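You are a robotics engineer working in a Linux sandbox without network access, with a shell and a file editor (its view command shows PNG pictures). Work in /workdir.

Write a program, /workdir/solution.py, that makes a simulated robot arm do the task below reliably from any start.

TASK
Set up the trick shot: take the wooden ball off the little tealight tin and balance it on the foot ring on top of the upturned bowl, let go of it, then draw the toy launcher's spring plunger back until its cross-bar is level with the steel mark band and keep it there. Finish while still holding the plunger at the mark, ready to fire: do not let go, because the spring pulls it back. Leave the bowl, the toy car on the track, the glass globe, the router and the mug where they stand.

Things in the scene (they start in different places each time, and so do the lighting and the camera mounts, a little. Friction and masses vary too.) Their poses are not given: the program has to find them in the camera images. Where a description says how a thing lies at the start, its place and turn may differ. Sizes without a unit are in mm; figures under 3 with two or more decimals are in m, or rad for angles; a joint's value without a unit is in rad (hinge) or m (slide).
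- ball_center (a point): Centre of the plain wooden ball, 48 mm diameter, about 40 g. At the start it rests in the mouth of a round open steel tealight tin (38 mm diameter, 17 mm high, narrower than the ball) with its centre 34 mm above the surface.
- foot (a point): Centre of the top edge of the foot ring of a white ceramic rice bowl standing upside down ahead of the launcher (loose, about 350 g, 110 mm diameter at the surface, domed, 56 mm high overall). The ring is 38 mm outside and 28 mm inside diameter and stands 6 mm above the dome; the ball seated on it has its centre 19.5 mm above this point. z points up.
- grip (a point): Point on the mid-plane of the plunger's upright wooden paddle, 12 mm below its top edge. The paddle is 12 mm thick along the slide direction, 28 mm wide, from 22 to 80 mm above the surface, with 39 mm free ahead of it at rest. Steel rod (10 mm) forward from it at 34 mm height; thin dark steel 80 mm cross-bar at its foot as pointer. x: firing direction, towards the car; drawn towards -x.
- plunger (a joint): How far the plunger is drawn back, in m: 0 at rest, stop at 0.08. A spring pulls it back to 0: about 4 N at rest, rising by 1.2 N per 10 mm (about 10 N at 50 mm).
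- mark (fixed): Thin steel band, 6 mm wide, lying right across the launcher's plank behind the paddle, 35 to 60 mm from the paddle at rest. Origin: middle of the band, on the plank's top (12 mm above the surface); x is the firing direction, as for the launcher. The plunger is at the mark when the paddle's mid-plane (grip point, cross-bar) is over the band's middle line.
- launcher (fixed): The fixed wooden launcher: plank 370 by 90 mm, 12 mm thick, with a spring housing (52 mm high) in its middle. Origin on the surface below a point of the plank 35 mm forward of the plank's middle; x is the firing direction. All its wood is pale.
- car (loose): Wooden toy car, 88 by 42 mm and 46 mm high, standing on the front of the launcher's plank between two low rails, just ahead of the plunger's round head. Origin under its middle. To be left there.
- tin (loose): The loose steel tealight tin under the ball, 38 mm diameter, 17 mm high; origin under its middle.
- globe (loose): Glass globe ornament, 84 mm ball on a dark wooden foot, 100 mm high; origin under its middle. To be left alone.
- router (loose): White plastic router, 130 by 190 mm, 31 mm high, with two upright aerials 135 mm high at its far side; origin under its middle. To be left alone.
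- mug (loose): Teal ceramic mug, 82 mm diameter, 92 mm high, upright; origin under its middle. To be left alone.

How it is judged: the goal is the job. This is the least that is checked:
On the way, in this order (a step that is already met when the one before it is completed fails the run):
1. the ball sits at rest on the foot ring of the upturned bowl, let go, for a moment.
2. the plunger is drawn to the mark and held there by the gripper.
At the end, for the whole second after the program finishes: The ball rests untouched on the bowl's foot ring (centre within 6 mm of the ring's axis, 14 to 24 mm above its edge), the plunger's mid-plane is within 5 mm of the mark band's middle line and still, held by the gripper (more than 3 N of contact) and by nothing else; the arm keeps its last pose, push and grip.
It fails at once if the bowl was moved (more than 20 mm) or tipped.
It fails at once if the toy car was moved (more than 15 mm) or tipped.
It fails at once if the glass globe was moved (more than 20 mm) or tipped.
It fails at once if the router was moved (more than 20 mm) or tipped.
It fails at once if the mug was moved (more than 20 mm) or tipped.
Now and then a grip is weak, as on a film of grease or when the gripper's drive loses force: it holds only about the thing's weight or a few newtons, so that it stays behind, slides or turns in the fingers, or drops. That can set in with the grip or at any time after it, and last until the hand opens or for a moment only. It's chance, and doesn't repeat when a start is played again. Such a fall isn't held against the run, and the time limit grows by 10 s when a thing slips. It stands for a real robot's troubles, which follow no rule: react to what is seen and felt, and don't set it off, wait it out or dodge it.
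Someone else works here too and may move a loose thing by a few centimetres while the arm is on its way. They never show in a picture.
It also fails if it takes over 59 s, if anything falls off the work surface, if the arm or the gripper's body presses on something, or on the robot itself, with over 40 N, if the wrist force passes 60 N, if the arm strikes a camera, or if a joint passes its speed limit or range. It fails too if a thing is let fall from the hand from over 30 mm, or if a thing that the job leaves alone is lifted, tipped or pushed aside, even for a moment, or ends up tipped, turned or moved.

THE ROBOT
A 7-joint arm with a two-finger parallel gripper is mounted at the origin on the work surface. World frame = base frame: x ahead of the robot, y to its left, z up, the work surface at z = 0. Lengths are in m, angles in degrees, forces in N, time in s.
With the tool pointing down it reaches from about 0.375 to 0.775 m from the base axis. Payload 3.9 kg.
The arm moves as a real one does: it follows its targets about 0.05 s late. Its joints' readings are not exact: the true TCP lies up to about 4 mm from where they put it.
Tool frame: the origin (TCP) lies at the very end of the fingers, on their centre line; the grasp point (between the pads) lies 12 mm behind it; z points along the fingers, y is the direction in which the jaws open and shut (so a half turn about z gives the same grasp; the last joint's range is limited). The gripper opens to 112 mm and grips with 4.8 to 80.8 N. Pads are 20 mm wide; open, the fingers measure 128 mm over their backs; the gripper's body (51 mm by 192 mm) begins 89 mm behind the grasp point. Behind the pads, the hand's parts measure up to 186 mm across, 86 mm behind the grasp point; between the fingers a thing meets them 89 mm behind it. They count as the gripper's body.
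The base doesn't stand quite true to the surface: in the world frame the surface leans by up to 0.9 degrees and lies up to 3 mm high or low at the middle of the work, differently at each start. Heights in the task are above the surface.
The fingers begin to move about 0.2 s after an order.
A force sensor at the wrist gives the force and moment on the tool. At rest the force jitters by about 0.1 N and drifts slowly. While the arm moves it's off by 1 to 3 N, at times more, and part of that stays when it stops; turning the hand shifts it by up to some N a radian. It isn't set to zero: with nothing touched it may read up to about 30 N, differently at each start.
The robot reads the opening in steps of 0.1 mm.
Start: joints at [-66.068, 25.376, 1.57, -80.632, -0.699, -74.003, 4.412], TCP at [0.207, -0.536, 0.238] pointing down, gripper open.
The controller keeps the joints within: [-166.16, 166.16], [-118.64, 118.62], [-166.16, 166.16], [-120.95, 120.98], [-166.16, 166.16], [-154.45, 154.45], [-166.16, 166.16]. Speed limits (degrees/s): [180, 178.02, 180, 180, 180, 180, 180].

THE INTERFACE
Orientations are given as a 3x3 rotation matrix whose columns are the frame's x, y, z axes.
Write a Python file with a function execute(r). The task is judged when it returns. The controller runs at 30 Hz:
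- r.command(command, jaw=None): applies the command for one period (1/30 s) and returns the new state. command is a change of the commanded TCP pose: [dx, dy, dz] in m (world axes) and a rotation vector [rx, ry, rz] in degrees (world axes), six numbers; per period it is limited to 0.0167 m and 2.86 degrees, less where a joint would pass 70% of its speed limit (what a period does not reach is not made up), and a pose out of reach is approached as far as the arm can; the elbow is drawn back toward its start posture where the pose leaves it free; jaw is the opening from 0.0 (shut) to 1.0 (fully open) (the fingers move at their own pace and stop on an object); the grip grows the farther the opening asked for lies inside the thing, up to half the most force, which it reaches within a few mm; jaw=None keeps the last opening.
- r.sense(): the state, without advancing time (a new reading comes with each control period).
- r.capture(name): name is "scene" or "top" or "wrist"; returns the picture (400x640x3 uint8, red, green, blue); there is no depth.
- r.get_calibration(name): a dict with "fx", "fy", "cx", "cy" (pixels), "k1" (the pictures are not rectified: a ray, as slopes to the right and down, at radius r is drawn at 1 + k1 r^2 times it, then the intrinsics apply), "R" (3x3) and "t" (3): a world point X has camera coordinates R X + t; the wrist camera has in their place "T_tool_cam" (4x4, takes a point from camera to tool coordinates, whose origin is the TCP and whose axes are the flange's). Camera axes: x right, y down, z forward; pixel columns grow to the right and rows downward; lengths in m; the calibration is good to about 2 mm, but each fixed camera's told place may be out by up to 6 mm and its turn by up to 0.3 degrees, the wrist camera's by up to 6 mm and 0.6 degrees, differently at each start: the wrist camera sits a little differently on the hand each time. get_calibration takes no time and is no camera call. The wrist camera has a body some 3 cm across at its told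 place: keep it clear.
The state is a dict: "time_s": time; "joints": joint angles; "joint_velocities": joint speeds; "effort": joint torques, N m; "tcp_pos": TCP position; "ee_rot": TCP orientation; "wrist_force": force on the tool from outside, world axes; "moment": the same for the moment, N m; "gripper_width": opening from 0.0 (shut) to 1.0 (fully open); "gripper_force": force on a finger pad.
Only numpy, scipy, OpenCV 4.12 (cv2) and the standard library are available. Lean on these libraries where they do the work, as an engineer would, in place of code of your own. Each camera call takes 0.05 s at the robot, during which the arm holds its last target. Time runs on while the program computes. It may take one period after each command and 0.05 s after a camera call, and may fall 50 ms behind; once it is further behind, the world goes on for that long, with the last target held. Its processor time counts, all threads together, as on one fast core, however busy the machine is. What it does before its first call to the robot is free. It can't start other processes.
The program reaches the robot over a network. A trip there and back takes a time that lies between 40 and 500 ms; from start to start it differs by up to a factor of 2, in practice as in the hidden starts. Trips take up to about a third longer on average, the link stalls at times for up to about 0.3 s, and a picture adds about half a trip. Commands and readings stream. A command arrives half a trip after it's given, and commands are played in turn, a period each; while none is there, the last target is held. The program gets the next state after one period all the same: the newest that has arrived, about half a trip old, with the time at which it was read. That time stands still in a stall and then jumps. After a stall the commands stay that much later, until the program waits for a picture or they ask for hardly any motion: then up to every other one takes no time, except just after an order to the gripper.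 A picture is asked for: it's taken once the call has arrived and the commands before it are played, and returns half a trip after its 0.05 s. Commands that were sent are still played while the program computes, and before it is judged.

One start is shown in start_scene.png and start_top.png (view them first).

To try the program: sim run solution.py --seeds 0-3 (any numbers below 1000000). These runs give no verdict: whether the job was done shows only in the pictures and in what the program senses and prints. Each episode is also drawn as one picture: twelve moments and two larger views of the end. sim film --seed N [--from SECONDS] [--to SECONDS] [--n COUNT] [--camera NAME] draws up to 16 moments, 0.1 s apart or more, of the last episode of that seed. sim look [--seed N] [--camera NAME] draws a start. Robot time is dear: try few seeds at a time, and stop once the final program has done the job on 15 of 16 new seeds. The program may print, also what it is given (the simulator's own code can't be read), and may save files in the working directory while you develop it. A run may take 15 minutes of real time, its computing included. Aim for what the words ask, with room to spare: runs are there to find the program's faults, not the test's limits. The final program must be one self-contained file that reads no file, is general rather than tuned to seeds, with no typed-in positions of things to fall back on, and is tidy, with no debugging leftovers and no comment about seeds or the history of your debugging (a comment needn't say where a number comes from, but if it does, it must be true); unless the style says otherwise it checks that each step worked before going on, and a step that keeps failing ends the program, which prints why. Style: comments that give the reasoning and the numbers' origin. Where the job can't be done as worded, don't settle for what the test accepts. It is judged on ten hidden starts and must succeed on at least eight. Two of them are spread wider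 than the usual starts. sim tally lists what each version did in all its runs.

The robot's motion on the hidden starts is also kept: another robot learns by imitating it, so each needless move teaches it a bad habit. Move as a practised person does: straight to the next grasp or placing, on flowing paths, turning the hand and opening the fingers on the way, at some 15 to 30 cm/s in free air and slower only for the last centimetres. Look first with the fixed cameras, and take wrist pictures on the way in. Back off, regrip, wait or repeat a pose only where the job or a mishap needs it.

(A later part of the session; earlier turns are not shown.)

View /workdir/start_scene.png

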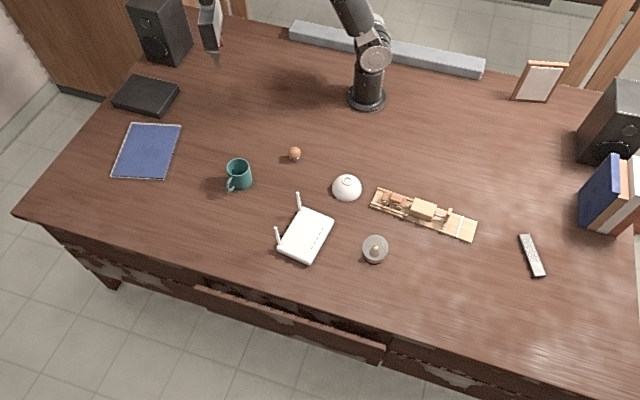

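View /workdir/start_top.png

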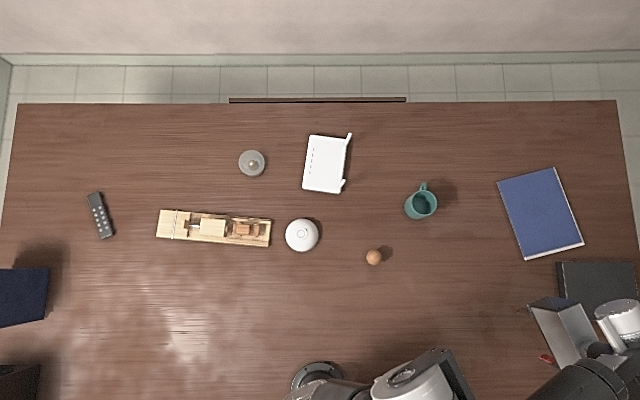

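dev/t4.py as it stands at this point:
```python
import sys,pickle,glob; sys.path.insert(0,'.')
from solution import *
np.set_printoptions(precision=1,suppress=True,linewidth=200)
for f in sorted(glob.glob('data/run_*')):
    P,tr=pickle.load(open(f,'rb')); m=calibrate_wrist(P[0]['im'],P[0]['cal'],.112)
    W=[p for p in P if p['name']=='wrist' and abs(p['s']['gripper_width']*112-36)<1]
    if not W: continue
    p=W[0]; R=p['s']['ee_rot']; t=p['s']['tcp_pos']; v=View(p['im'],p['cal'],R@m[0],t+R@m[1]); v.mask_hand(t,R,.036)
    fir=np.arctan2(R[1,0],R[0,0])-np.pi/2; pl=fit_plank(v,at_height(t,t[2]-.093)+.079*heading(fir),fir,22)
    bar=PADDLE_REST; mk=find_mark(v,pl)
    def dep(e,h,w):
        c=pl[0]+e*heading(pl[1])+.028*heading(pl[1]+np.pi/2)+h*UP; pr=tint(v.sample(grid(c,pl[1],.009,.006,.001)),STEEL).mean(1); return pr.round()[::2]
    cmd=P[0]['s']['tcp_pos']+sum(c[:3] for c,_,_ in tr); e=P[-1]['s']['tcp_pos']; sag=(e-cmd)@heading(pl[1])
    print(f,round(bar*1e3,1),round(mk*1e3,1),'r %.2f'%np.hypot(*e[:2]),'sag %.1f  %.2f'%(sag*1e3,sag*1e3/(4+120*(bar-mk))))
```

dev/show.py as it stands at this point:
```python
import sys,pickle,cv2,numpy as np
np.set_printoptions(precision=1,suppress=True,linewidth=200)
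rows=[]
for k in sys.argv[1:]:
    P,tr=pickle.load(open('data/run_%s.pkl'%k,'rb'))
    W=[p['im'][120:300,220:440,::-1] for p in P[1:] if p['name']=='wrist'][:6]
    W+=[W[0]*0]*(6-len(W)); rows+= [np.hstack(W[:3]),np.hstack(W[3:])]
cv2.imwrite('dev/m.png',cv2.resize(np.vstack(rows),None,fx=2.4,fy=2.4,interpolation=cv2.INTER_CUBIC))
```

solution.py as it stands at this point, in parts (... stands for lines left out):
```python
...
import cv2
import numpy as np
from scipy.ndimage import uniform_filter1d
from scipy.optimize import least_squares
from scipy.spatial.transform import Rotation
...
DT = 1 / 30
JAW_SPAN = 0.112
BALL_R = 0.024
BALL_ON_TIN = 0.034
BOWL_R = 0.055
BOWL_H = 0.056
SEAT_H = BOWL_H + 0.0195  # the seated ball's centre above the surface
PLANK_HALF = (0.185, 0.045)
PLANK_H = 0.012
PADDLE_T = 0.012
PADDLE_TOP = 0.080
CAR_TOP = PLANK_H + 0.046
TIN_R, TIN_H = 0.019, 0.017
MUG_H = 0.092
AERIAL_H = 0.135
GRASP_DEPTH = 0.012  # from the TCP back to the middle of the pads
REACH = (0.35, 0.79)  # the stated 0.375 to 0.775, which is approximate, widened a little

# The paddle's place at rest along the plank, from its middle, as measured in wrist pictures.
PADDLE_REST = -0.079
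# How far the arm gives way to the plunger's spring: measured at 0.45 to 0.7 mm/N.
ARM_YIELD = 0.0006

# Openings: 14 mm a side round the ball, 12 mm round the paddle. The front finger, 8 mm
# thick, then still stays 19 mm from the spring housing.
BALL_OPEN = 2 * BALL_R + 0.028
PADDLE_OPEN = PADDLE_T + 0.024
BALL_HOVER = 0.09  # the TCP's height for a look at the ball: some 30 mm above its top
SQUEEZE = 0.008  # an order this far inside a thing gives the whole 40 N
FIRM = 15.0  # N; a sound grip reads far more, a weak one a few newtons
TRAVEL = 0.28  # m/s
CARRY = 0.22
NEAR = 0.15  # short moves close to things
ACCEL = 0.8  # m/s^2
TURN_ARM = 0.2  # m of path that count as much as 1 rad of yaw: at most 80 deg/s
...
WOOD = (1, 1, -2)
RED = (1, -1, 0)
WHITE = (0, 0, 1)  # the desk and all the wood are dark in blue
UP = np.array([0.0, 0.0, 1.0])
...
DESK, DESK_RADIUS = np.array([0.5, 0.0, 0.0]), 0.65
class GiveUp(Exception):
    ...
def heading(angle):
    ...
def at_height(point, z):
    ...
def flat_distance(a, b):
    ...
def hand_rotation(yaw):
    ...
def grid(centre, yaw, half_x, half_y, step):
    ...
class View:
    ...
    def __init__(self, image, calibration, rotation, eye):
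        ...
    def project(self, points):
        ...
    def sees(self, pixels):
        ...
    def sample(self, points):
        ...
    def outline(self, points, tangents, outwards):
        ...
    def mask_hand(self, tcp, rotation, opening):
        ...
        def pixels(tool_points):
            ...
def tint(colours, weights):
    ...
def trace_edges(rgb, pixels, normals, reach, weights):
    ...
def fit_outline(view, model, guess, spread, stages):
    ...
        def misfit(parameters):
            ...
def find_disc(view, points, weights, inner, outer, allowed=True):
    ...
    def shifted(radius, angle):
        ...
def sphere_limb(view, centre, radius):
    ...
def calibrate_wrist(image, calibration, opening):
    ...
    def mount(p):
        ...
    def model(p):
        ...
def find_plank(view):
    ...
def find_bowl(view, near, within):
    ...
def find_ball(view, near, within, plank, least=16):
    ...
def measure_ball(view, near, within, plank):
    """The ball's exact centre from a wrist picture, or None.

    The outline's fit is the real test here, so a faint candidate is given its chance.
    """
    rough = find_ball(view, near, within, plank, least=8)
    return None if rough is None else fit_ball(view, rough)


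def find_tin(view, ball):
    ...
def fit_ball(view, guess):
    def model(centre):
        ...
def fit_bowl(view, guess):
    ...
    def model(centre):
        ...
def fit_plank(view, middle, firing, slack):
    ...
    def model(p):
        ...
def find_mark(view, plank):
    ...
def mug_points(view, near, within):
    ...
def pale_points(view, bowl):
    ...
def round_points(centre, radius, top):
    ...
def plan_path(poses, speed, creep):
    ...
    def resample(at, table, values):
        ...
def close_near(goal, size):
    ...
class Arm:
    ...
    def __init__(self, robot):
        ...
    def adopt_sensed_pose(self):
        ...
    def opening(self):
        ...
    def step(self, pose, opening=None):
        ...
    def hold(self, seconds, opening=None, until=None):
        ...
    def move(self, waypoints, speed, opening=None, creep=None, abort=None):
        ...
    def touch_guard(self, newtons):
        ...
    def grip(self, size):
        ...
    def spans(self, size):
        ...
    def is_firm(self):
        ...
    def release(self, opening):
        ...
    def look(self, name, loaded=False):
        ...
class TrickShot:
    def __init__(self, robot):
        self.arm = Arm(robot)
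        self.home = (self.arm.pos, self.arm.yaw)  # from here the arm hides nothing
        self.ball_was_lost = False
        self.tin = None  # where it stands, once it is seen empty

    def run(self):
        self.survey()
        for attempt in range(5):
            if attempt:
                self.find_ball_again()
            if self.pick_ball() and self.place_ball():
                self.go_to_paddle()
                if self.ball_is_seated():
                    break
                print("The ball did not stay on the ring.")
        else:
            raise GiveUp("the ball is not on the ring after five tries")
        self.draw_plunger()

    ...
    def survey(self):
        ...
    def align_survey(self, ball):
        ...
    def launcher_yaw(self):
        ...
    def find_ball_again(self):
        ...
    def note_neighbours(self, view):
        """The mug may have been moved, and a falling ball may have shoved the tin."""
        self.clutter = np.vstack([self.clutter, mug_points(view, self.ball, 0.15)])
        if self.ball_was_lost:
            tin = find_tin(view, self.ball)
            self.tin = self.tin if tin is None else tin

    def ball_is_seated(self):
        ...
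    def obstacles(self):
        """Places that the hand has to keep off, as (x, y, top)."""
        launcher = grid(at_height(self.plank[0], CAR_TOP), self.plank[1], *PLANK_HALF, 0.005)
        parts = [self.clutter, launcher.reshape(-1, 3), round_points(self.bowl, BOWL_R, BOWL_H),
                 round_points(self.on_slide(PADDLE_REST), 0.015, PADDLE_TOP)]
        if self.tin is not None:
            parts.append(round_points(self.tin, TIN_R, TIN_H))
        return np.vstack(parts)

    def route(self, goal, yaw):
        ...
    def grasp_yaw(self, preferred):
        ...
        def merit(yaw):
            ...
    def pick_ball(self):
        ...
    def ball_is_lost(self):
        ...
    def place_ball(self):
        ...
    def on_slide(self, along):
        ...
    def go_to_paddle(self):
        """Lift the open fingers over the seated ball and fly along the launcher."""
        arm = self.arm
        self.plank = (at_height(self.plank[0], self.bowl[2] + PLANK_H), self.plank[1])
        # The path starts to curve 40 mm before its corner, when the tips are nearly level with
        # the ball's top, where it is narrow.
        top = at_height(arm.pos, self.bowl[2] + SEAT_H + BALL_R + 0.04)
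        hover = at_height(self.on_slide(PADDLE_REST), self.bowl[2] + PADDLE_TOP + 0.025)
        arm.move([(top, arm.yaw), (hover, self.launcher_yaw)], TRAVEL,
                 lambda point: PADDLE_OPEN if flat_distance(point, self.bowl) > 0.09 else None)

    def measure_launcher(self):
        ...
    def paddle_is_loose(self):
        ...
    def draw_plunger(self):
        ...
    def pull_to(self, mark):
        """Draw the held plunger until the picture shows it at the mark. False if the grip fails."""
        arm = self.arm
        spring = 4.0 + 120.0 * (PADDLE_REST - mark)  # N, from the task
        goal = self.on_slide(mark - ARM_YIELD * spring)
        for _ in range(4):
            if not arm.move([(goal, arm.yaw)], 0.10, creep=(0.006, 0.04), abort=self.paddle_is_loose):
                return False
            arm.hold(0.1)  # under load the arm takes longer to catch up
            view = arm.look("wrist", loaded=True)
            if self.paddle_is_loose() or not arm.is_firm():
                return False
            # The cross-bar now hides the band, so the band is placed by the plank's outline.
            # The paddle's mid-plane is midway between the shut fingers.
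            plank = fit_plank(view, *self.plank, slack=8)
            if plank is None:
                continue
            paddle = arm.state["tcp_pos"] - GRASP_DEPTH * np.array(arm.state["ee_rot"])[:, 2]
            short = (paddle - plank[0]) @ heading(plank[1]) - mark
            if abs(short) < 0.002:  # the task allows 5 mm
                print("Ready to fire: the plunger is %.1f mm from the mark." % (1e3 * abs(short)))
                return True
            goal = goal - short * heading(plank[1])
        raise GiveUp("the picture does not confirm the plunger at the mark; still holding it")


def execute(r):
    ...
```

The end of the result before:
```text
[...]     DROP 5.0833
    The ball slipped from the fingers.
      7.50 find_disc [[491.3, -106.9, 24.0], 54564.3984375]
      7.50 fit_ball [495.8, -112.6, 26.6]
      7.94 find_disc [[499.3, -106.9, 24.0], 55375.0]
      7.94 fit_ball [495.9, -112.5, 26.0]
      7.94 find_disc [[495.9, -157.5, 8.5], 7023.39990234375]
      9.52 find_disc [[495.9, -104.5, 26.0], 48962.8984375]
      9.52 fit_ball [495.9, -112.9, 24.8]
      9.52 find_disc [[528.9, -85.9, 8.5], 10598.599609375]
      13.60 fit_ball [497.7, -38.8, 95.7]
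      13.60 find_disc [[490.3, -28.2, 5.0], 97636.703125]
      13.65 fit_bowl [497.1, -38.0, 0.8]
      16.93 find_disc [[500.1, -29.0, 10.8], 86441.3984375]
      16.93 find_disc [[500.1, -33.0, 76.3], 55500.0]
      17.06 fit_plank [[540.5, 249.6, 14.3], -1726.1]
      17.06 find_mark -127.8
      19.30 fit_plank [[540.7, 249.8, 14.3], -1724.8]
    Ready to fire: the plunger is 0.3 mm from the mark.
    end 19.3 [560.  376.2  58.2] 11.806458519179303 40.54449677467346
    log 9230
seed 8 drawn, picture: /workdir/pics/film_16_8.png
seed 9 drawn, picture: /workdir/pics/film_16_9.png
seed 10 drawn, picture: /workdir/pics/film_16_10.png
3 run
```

```bash
cd /workdir; python3 dev/t4.py; python3 dev/show.py 9830 1225 9230; python3 -c "
import pickle,cv2,numpy as np
W=[]
for k in (9830,1225,9230,4072,4624,9030):
    P,_=pickle.load(open('data/run_%d.pkl'%k,'rb')); W.append(P[-1]['im'][150:260,270:390,::-1])
cv2.imwrite('dev/m.png',cv2.resize(np.vstack([np.hstack(W[:3]),np.hstack(W[3:])]),None,fx=4,fy=4,interpolation=cv2.INTER_CUBIC))"
```

View /workdir/dev/m.png

View /workdir/pics/film_16_9.png

```text
data/run_1225.pkl -79.0 -122.5 r 0.46 sag 3.5  0.38
data/run_1943.pkl -79.0 -125.0 r 0.61 sag 6.5  0.68
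data/run_2911.pkl -79.0 -133.2 r 0.68 sag 4.7  0.45
data/run_3610.pkl -79.0 -125.2 r 0.63 sag 5.5  0.58
data/run_4072.pkl -79.0 -132.2 r 0.62 sag 4.2  0.40
data/run_4624.pkl -79.0 -115.2 r 0.60 sag 7.6  0.91
data/run_4893.pkl -79.0 -137.5 r 0.60 sag 6.3  0.58
data/run_7014.pkl -79.0 -119.5 r 0.53 sag 4.2  0.47
data/run_9030.pkl -79.0 -138.8 r 0.64 sag 7.0  0.62
data/run_9230.pkl -79.0 -127.8 r 0.67 sag 5.5  0.56
data/run_9830.pkl -79.0 -118.8 r 0.61 sag 6.8  0.77
```

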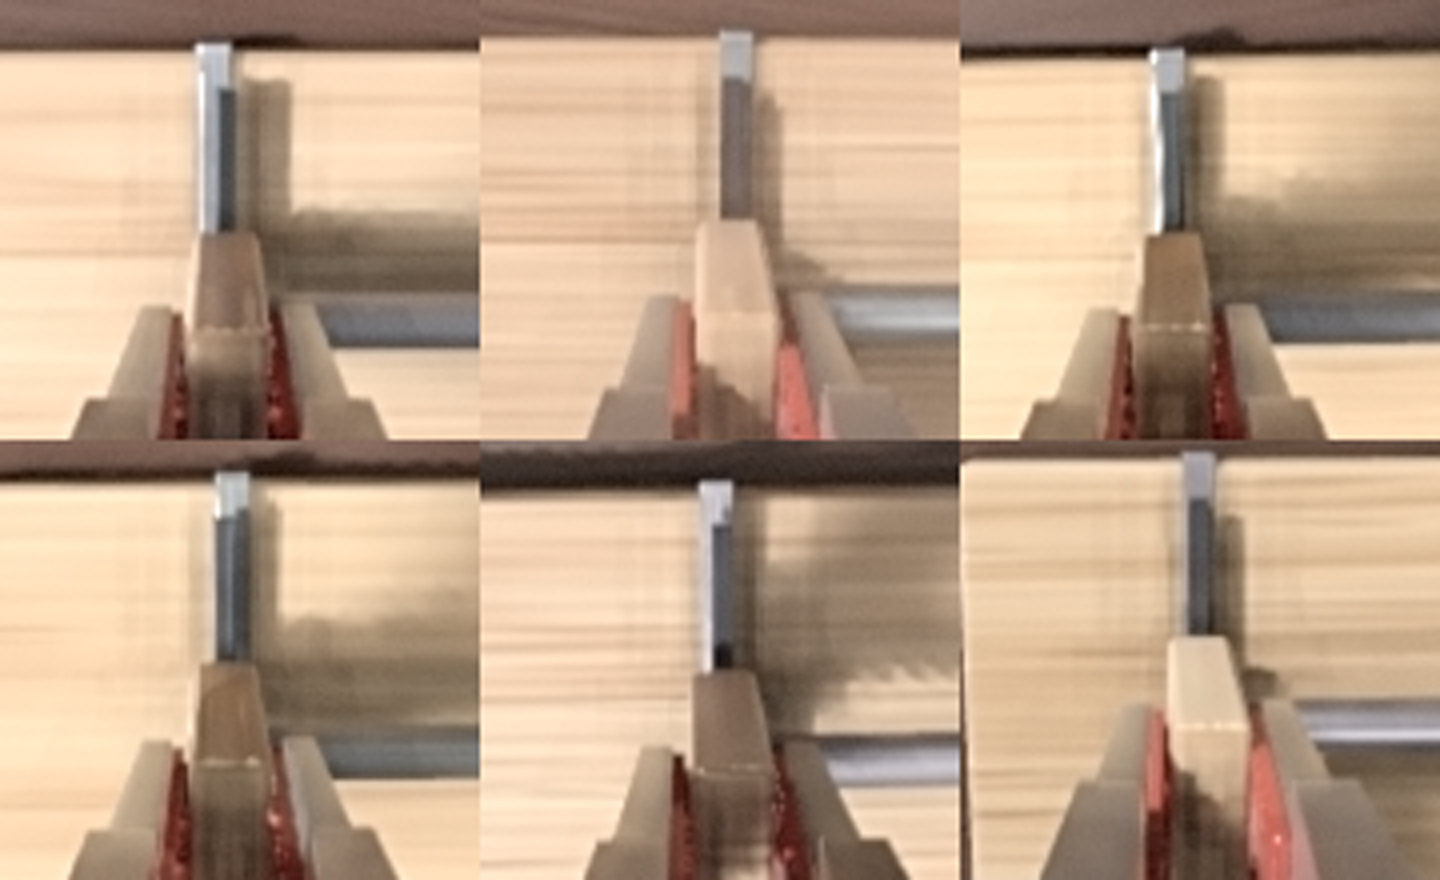

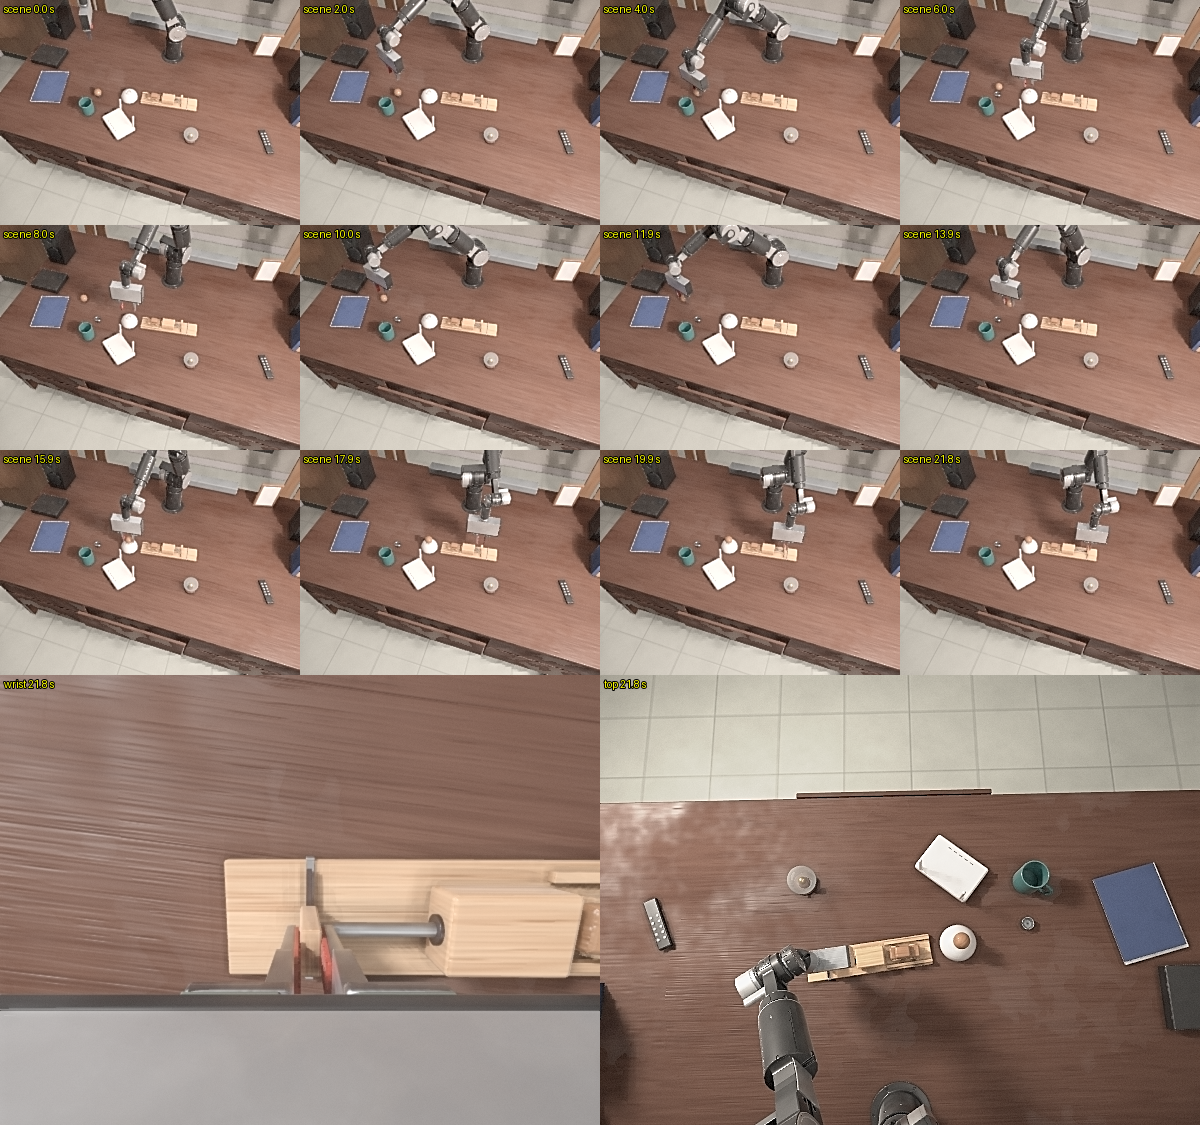

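```bash
cd /workdir; python3 - <<'E'
s=open('solution.py').read()
def rep(a,b):
    global s
    assert s.count(a)==1,(s.count(a),a); s=s.replace(a,b)
rep('''    return None if rough is None else fit_ball(view, rough)
''','''    ball = None if rough is None else fit_ball(view, rough)
    # Its size in the picture gives its height, which must lie between the desk and the ring.
    return ball if ball is not None and BALL_R - 0.012 < ball[2] < SEAT_H + 0.012 else None
''')
rep('''            if self.pick_ball() and self.place_ball():
''','''            # A ball that slips out over the bowl can land in the ring by itself.
            in_ring = flat_distance(self.ball, self.bowl) < 0.04
            if in_ring or (self.pick_ball() and self.place_ball()):
''')
rep('''            self.tin = self.tin if tin is None else tin
''','''            if tin is not None:
                self.clutter = np.vstack([self.clutter, round_points(tin, TIN_R, TIN_H)])
''')
rep('''        self.tin = None  # where it stands, once it is seen empty
''','')
rep('''        parts = [self.clutter, launcher.reshape(-1, 3), round_points(self.bowl, BOWL_R, BOWL_H),
                 round_points(self.on_slide(PADDLE_REST), 0.015, PADDLE_TOP)]
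        if self.tin is not None:
            parts.append(round_points(self.tin, TIN_R, TIN_H))
        return np.vstack(parts)
''','''        return np.vstack([self.clutter, launcher.reshape(-1, 3),
                          round_points(self.on_slide(PADDLE_REST), 0.015, PADDLE_TOP),
                          round_points(self.bowl, BOWL_R, BOWL_H)])
''')
rep("top = at_height(arm.pos, self.bowl[2] + SEAT_H + BALL_R + 0.04)","top = at_height(arm.pos, max(arm.pos[2], self.bowl[2] + SEAT_H + BALL_R + 0.04))")
rep('''            # The paddle's mid-plane is midway between the shut fingers.
''','''            # The paddle is between the shut fingers; in close-ups of the drawn plunger its
            # cross-bar lies some 0.7 mm ahead of where they put it.
''')
rep("@ heading(plank[1]) - mark\n","@ heading(plank[1]) + 0.0007 - mark\n")
rep("# How far the arm gives way to the plunger's spring: measured at 0.45 to 0.7 mm/N.\nARM_YIELD = 0.0006","# How far the arm gives way to the plunger's spring: measured at 0.4 to 0.9 mm/N.\nARM_YIELD = 0.00065")
open('solution.py','w').write(s)
E
sed -n '/^class Arm/,$p' solution.py
```

```text
class Arm:
    """Keeps track of the commanded pose, since the robot takes only changes of it."""

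    def __init__(self, robot):
        self.robot = robot
        self.state = robot.sense()
        self.mount = None
        self.adopt_sensed_pose()

    def adopt_sensed_pose(self):
        self.rotation = np.array(self.state["ee_rot"])
        self.pos = np.array(self.state["tcp_pos"])
        self.yaw = np.arctan2(self.rotation[1, 0], self.rotation[0, 0])

    @property
    def opening(self):
        return self.state["gripper_width"] * JAW_SPAN

    def step(self, pose, opening=None):
        rotation = hand_rotation(pose[3])
        turn = Rotation.from_matrix(rotation @ self.rotation.T).as_rotvec(degrees=True)
        jaw = None if opening is None else opening / JAW_SPAN
        self.state = self.robot.command(np.r_[pose[:3] - self.pos, turn], jaw)
        self.pos, self.yaw, self.rotation = pose[:3].copy(), pose[3], rotation

    def hold(self, seconds, opening=None, until=None):
        """Stand still for that long, or until the condition is met; return whether it was."""
        for _ in range(round(seconds / DT)):
            self.step(np.r_[self.pos, self.yaw], opening)
            if until and until():
                return True
        return False

    def move(self, waypoints, speed, opening=None, creep=None, abort=None):
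        """Flow through (point, yaw) pairs. Return False if abort() stopped the move.

        opening is an order for the fingers, or a function that gives one for each point.
        """
        poses = np.array([np.r_[p, yaw] for p, yaw in [(self.pos, self.yaw), *waypoints]])
        for pose in plan_path(poses, speed, creep):
            stride = pose - np.r_[self.pos, self.yaw]
            self.step(pose, opening(pose[:3]) if callable(opening) else opening)
            if abort and abort():
                # Brake at 2 m/s^2, which from a creep means at once.
                periods = int(np.linalg.norm(stride[:3]) / (2.0 * DT ** 2))
                for share in np.arange(periods, 0, -1) / (periods + 1):
                    self.step(np.r_[self.pos, self.yaw] + share * stride)
                return False
        return True

    def touch_guard(self, newtons):
        """A test for an upward push. The sensor has no true zero, so now serves as zero."""
        zero = self.state["wrist_force"][2]
        return lambda: self.state["wrist_force"][2] - zero > newtons

    def grip(self, size):
        """Close on a thing of that size; return whether it is there and held firmly.

        If it is between the fingers but they press only feebly, they take hold afresh.
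        """
        for _ in range(3):
            self.hold(1.5, size - SQUEEZE, until=lambda: self.opening < size + 0.001)
            if self.hold(0.3, until=lambda: self.spans(size) and self.is_firm()):
                return True
            if not self.spans(size):
                break
            print("The grip is weak: taking hold again.")
            self.release(size + 0.024)
        return False

    def spans(self, size):
        return abs(self.opening - size) < 0.003

    def is_firm(self):
        return self.state["gripper_force"] > FIRM

    def release(self, opening):
        """Open, and return as soon as the fingers are seen to be well on their way."""
        if not self.hold(2.0, opening, until=lambda: self.opening > opening - 0.018):
            raise GiveUp("the gripper does not open")

    def look(self, name, loaded=False):
        """Take a picture. loaded says that a force is holding the arm off its target."""
        calibration = self.robot.get_calibration(name)
        image = self.robot.capture(name)
        self.state = self.robot.sense()
        if name != "wrist":
            rotation = np.array(calibration["R"]).T
            return View(image, calibration, rotation, -rotation @ calibration["t"])
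        if not loaded and np.linalg.norm(self.state["tcp_pos"] - self.pos) > 0.004:
            # The reading is stale, or the arm is at the end of its reach and has lost part
            # of a move. Once it has settled, go by where it really is.
            self.hold(0.6)
            image = self.robot.capture(name)
            self.state = self.robot.sense()
            if np.linalg.norm(self.state["tcp_pos"] - self.pos) > 0.004:
                self.adopt_sensed_pose()
        tcp, rotation = np.array(self.state["tcp_pos"]), np.array(self.state["ee_rot"])
        view = View(image, calibration, rotation @ self.mount[0], tcp + rotation @ self.mount[1])
        view.mask_hand(tcp, rotation, self.opening)
        return view


# ---------------------------------------------------------------- the job

class TrickShot:
    def __init__(self, robot):
        self.arm = Arm(robot)
        self.home = (self.arm.pos, self.arm.yaw)  # from here the arm hides nothing
        self.ball_was_lost = False

    def run(self):
        self.survey()
        for attempt in range(5):
            if attempt:
                self.find_ball_again()
            # A ball that slips out over the bowl can land in the ring by itself.
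            in_ring = flat_distance(self.ball, self.bowl) < 0.04
            if in_ring or (self.pick_ball() and self.place_ball()):
                self.go_to_paddle()
                if self.ball_is_seated():
                    break
                print("The ball did not stay on the ring.")
        else:
            raise GiveUp("the ball is not on the ring after five tries")
        self.draw_plunger()

    # ---- finding things

    def survey(self):
        """Calibrate the wrist camera and find everything roughly, before the arm moves."""
        arm = self.arm
        for _ in range(3):
            arm.mount = calibrate_wrist(arm.robot.capture("wrist"),
                                        arm.robot.get_calibration("wrist"), arm.opening)
            if arm.mount:
                break
        else:
            raise GiveUp("the wrist camera does not show the finger pads")
        for name in ("top", "scene", "top"):
            view = arm.look(name)
            plank = find_plank(view)
            if plank is None:
                continue
            # The launcher fires towards the end that has the bowl ahead of it.
            middle, angle = plank
            ends = [(*find_bowl(view, middle + 0.29 * heading(a), 0.12), a)
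                    for a in (angle, angle - np.pi)]
            bowl, score, firing = max(ends, key=lambda end: end[1])
            # Of the two ways to write that angle, take the one that turns the hand least.
            firing += 2 * np.pi * round((arm.yaw - firing - np.pi / 2) / (2 * np.pi))
            self.plank, self.bowl = (middle, firing), at_height(bowl, 0.0)
            self.ball = find_ball(view, DESK + BALL_ON_TIN * UP, DESK_RADIUS, self.plank)
            if score > 30 and self.ball is not None:
                self.clutter = np.vstack([mug_points(view, self.ball, 0.6), pale_points(view, bowl)])
                return
        raise GiveUp("the fixed cameras do not show the launcher, the bowl and the ball")

    def align_survey(self, ball):
        """Shift all that the fixed camera found by its error at the ball, as the hand sees it.

        The camera's and the joints' errors add up to 20 mm at most; more means that the
        ball was moved, which tells nothing about the rest.
        """
        shift = at_height(ball - self.ball, 0.0)
        if np.linalg.norm(shift) < 0.02:
            self.bowl = self.bowl + shift
            self.plank = (self.plank[0] + shift, self.plank[1])
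            self.clutter = self.clutter + shift

    @property
    def launcher_yaw(self):
        """The yaw at which the jaws close along the plunger's travel."""
        return self.plank[1] + np.pi / 2

    def find_ball_again(self):
        """After a mishap: rise clear, find the ball, and wait until it has stopped rolling."""
        arm = self.arm
        self.ball_was_lost = True
        arm.release(BALL_OPEN)
        # High enough to be off a ball that has dropped into the ring.
        clear = 0.12 if flat_distance(arm.pos, self.bowl) < 0.10 else BALL_HOVER
        arm.move([(at_height(arm.pos, max(arm.pos[2], clear)), arm.yaw)], NEAR)
        cameras, last, misses = ["wrist", "top", "scene"], self.ball, 0
        for _ in range(40):
            view = arm.look(cameras[0])
            if cameras[0] == "wrist":
                found = measure_ball(view, at_height(arm.pos, BALL_R), 0.3, self.plank)
            else:
                found = find_ball(view, DESK + BALL_R * UP, DESK_RADIUS, self.plank, least=22)
            if found is None:
                cameras.append(cameras.pop(0))
                misses += 1
                if misses == 3:  # the arm itself may be in the way
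                    arm.move([(at_height(arm.pos, self.home[0][2]), arm.yaw), self.home], TRAVEL)
                elif misses > 8:
                    break
                continue
            if flat_distance(found, last) < 0.005:
                self.ball = found
                self.note_neighbours(view)
                return
            last = found
            arm.hold(0.3)
        raise GiveUp("the ball is nowhere to be seen at rest")

    def note_neighbours(self, view):
        """The mug may have been moved, and a falling ball may have shoved the tin."""
        self.clutter = np.vstack([self.clutter, mug_points(view, self.ball, 0.15)])
        if self.ball_was_lost:
            tin = find_tin(view, self.ball)
            if tin is not None:
                self.clutter = np.vstack([self.clutter, round_points(tin, TIN_R, TIN_H)])

    def ball_is_seated(self):
        """The dome holds a ball nowhere else, so a ball seen over its middle is in the ring."""
        for name in ("top", "scene"):
            view = self.arm.look(name)
            bowl, score = find_bowl(view, self.bowl + 0.01 * UP, 0.08)
            if score > 20:  # this camera has a free view of it
                if flat_distance(bowl, self.bowl) > 0.025:
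                    self.bowl = at_height(bowl, self.bowl[2])
                seat = at_height(bowl, self.bowl[2] + SEAT_H)
                return find_ball(view, seat, 0.025, self.plank) is not None
        raise GiveUp("the fixed cameras do not show the bowl")

    # ---- keeping clear

    def obstacles(self):
        """Places that the hand has to keep off, as (x, y, top)."""
        launcher = grid(at_height(self.plank[0], CAR_TOP), self.plank[1], *PLANK_HALF, 0.005)
        return np.vstack([self.clutter, launcher.reshape(-1, 3),
                          round_points(self.on_slide(PADDLE_REST), 0.015, PADDLE_TOP),
                          round_points(self.bowl, BOWL_R, BOWL_H)])

    def route(self, goal, yaw):
        """Waypoints to goal: straight if that is free, else up, over and down.

        The fingers reach 60 mm from the TCP; the rest of the berth is for a thing that has
        been moved. It is narrower for the router, most of which is far lower than it counts.
        The 25 mm of headroom cover a held ball, 12 mm below the TCP, and the surface's lean.
        """
        start, things = self.arm.pos, self.obstacles()
        berth = np.where(things[:, 2] < AERIAL_H, 0.10, 0.08)
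        line = np.linspace(start, goal, 30)
        need = np.array([things[flat_distance(things, p) < berth, 2].max(initial=0) + 0.025
                         for p in line])
        if np.all(line[:, 2] >= need - 0.002):
            return [(goal, yaw)]
        return [(at_height(start, max(start[2], need.max())), self.arm.yaw),
                (at_height(goal, max(goal[2], need.max())), yaw), (goal, yaw)]

    def grasp_yaw(self, preferred):
        """The yaw nearest to the preferred one that leaves the hand room round the ball."""
        things = self.obstacles()
        things = things[flat_distance(things, self.ball) < 0.16]
        # Half sizes of the part of the hand that is as low as each thing's top: the flaring
        # fingers up to 85 mm above the tips, the gripper's body above that.
        rise = things[:, 2] - (self.ball[2] - GRASP_DEPTH)
        half_x = np.where(rise > 0.085, 0.026, 0.013)
        half_y = np.where(rise > 0.085, 0.096, BALL_OPEN / 2 + 0.008 + 0.25 * np.maximum(rise, 0))

        def merit(yaw):
            dx = np.abs((things - self.ball) @ heading(yaw)) - half_x
            dy = np.abs((things - self.ball) @ heading(yaw + np.pi / 2)) - half_y
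            room = np.hypot(np.maximum(dx, 0), np.maximum(dy, 0)) + np.minimum(np.maximum(dx, dy), 0)
            # 30 mm of room is plenty; a radian of extra turn has to gain at least 8 mm.
            return room.min(initial=0.03) - 0.008 * abs(yaw - preferred)

        turns = preferred + np.radians(np.arange(-175, 180, 5))
        # A half turn of yaws holds every grasp; this one stays well inside the last joint's range.
        return max((a for a in turns if -2.0 < a - self.launcher_yaw < 1.3), key=merit)

    # ---- the ball

    def pick_ball(self):
        """Measure the ball from above it and grip it. False if that has to be done afresh."""
        arm = self.arm
        # The turn towards the launcher is spread over the ways to the ball and to the bowl.
        yaw = self.grasp_yaw(arm.yaw + 0.65 * (self.launcher_yaw - arm.yaw))
        for look in range(3):
            if not REACH[0] < np.linalg.norm(self.ball[:2]) < REACH[1]:
                raise GiveUp("the ball lies out of reach")
            # Without the route's way down: next to something tall, look from above that.
            arm.move(self.route(at_height(self.ball, BALL_HOVER), yaw)[:2], TRAVEL, BALL_OPEN)
            view = arm.look("wrist")
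            ball = measure_ball(view, self.ball, 0.10, self.plank)
            if ball is None:
                print("The ball is not where it was.")
                return False
            if look == 0 and not self.ball_was_lost:
                self.align_survey(ball)
            # A fallen ball that is off its place is still rolling; one that was moved far
            # is seen at a slant. Either is looked at again from above.
            settled = flat_distance(ball, self.ball) < (0.015 if self.ball_was_lost else 0.06)
            self.ball = ball
            self.note_neighbours(view)
            yaw = self.grasp_yaw(arm.yaw)
            if settled:
                break
        else:
            print("The ball does not lie still.")
            return False
        goal = ball - GRASP_DEPTH * UP
        # The hand is centred and turned before the fingertips pass the top of anything.
        aside = abs(yaw - arm.yaw) > 0.05 or flat_distance(ball, arm.pos) > 0.02
        above = at_height(goal, arm.pos[2] - (0.0 if aside else 0.025))
        # A fallen ball may lie beside something that was not seen, so feel the way down.
        creep = (0.03, 0.035) if self.ball_was_lost else (0.015, 0.07)
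        if not arm.move([(above, yaw), (goal, yaw)], NEAR, close_near(goal, 2 * BALL_R),
                        creep, abort=arm.touch_guard(8.0)):
            print("The fingers met something on the way down to the ball.")
            return False
        if not arm.grip(2 * BALL_R):
            print("The fingers did not get a firm hold of the ball.")
            return False
        return True

    def ball_is_lost(self):
        return self.arm.opening < 2 * BALL_R - 0.004

    def place_ball(self):
        """Carry the ball over the ring, measure both in one picture, set it down and let go."""
        arm = self.arm
        yaw = self.launcher_yaw
        self.bowl[2] = np.clip(self.ball[2] - BALL_ON_TIN, 0.0, 0.008)
        in_hand = np.array([0, 0, -GRASP_DEPTH])
        # 25 mm short of the seat the ball passes over the ring wherever the bowl really is.
        hover_z = self.bowl[2] + SEAT_H - GRASP_DEPTH + 0.025
        for _ in range(4):
            hover = at_height(self.bowl, hover_z)
            way = self.route(hover, yaw)
            if len(way) == 1 and arm.pos[2] < hover_z - 0.03:  # straight up out of the tin first
                way.insert(0, (at_height(arm.pos, hover_z - 0.02), arm.yaw))
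            if not arm.move(way, CARRY, abort=self.ball_is_lost):
                break
            view = arm.look("wrist")
            if self.ball_is_lost():
                break
            tcp, rotation = arm.state["tcp_pos"], np.array(arm.state["ee_rot"])
            ball = fit_ball(view, tcp + rotation @ in_hand)
            if ball is not None:  # it may have slid in the fingers
                in_hand = (ball - tcp) @ rotation
            # The ball hides part of the bowl's outline.
            limb = view.project(tcp + rotation @ in_hand
                                + sphere_limb(view, tcp + rotation @ in_hand, BALL_R + 0.003)[0])
            cv2.fillConvexPoly(view.free, np.round(limb).astype(np.int32), 0)
            rough, score = find_bowl(view, self.bowl + 0.005 * UP, 0.08)
            if score < 15:
                rough, score = find_bowl(arm.look("scene"), self.bowl + 0.025 * UP, 0.15)
            if score < 15:
                raise GiveUp("the bowl is not to be seen")
            rough[2] = self.bowl[2]
            bowl = fit_bowl(view, rough)
            self.bowl = rough if bowl is None else bowl
            if ball is None or bowl is None or flat_distance(bowl, tcp) > 0.025:
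                continue
            # Slow touch-downs put the seat 1.7 to 2.5 mm lower than the picture does. Stopping
            # 1 mm short of that lets the ring centre the ball; pressed onto the ring's edge,
            # it would shove the bowl.
            goal = bowl + (SEAT_H - 0.002 + 0.001) * UP - hand_rotation(yaw) @ in_hand
            touched = arm.touch_guard(4.0)
            arm.move([(goal + 0.012 * UP, yaw), (goal, yaw)], NEAR, creep=(0.008, 0.03),
                     abort=lambda: touched() or self.ball_is_lost())
            # A ball lost this low may well have dropped into the ring: the check will tell.
            if arm.pos[2] - goal[2] < 0.004 or self.ball_is_lost():
                arm.release(BALL_OPEN)
                return True
            print("The ball touched down too early.")
            arm.move([(at_height(arm.pos, hover_z), yaw)], NEAR)
        else:
            raise GiveUp("the ball cannot be lined up with the ring")
        print("The ball slipped from the fingers.")
        return False

    # ---- the plunger

    def on_slide(self, along):
        """The TCP's place when it holds the paddle at that point along the plank."""
        middle, firing = self.plank
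        return middle + along * heading(firing) + (PADDLE_TOP - 2 * GRASP_DEPTH - PLANK_H) * UP

    def go_to_paddle(self):
        """Lift the open fingers over the seated ball and fly along the launcher."""
        arm = self.arm
        self.plank = (at_height(self.plank[0], self.bowl[2] + PLANK_H), self.plank[1])
        # The path starts to curve 40 mm before its corner, when the tips are nearly level with
        # the ball's top, where it is narrow.
        top = at_height(arm.pos, max(arm.pos[2], self.bowl[2] + SEAT_H + BALL_R + 0.04))
        hover = at_height(self.on_slide(PADDLE_REST), self.bowl[2] + PADDLE_TOP + 0.025)
        arm.move([(top, arm.yaw), (hover, self.launcher_yaw)], TRAVEL,
                 lambda point: PADDLE_OPEN if flat_distance(point, self.bowl) > 0.09 else None)

    def measure_launcher(self):
        """Refine the plank's pose from above the paddle; return the mark's place along it."""
        for _ in range(3):
            view = self.arm.look("wrist")
            plank = fit_plank(view, *self.plank, slack=22)
            mark = None if plank is None else find_mark(view, plank)
            if mark is not None:
                self.plank = plank
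                return mark
        raise GiveUp("the plank and its mark cannot be made out")

    def paddle_is_loose(self):
        """The spring forces a weak grip open, and the paddle then runs ahead of the hand."""
        return not self.arm.spans(PADDLE_T)

    def draw_plunger(self):
        arm = self.arm
        lined_up = False
        for _ in range(5):
            if not lined_up:
                mark = self.measure_launcher()
                yaw = self.launcher_yaw
                # 1 mm behind the paddle: closing then draws it a little, and does not press it
                # against its front stop.
                rest = self.on_slide(PADDLE_REST - 0.001)
                hover_z = arm.pos[2]
                lined_up = arm.move([(rest + 0.032 * UP, yaw), (rest, yaw)], NEAR,
                                    close_near(rest, PADDLE_T), creep=(0.025, 0.08),
                                    abort=arm.touch_guard(8.0))
            if lined_up and arm.grip(PADDLE_T):
                if self.pull_to(mark):
                    return
                # Hand the plunger back to its stop before opening, so that it does not fire.
                print("The grip on the paddle gave way.")
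                arm.move([(rest, yaw)], 0.08)
                arm.release(PADDLE_OPEN)
                continue
            print("The fingers did not get a firm hold of the paddle.")
            lined_up = False
            arm.release(PADDLE_OPEN)
            arm.move([(at_height(arm.pos, hover_z), yaw)], NEAR)
        raise GiveUp("the paddle cannot be held")

    def pull_to(self, mark):
        """Draw the held plunger until the picture shows it at the mark. False if the grip fails."""
        arm = self.arm
        spring = 4.0 + 120.0 * (PADDLE_REST - mark)  # N, from the task
        goal = self.on_slide(mark - ARM_YIELD * spring)
        for _ in range(4):
            if not arm.move([(goal, arm.yaw)], 0.10, creep=(0.006, 0.04), abort=self.paddle_is_loose):
                return False
            arm.hold(0.1)  # under load the arm takes longer to catch up
            view = arm.look("wrist", loaded=True)
            if self.paddle_is_loose() or not arm.is_firm():
                return False
            # The cross-bar now hides the band, so the band is placed by the plank's outline.
            # The paddle is between the shut fingers; in close-ups of the drawn plunger its
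            # cross-bar lies some 0.7 mm ahead of where they put it.
            plank = fit_plank(view, *self.plank, slack=8)
            if plank is None:
                continue
            paddle = arm.state["tcp_pos"] - GRASP_DEPTH * np.array(arm.state["ee_rot"])[:, 2]
            short = (paddle - plank[0]) @ heading(plank[1]) + 0.0007 - mark
            if abs(short) < 0.002:  # the task allows 5 mm
                print("Ready to fire: the plunger is %.1f mm from the mark." % (1e3 * abs(short)))
                return True
            goal = goal - short * heading(plank[1])
        raise GiveUp("the picture does not confirm the plunger at the mark; still holding it")


def execute(r):
    try:
        TrickShot(r).run()
    except GiveUp as reason:
        print("Stopped:", reason)
```

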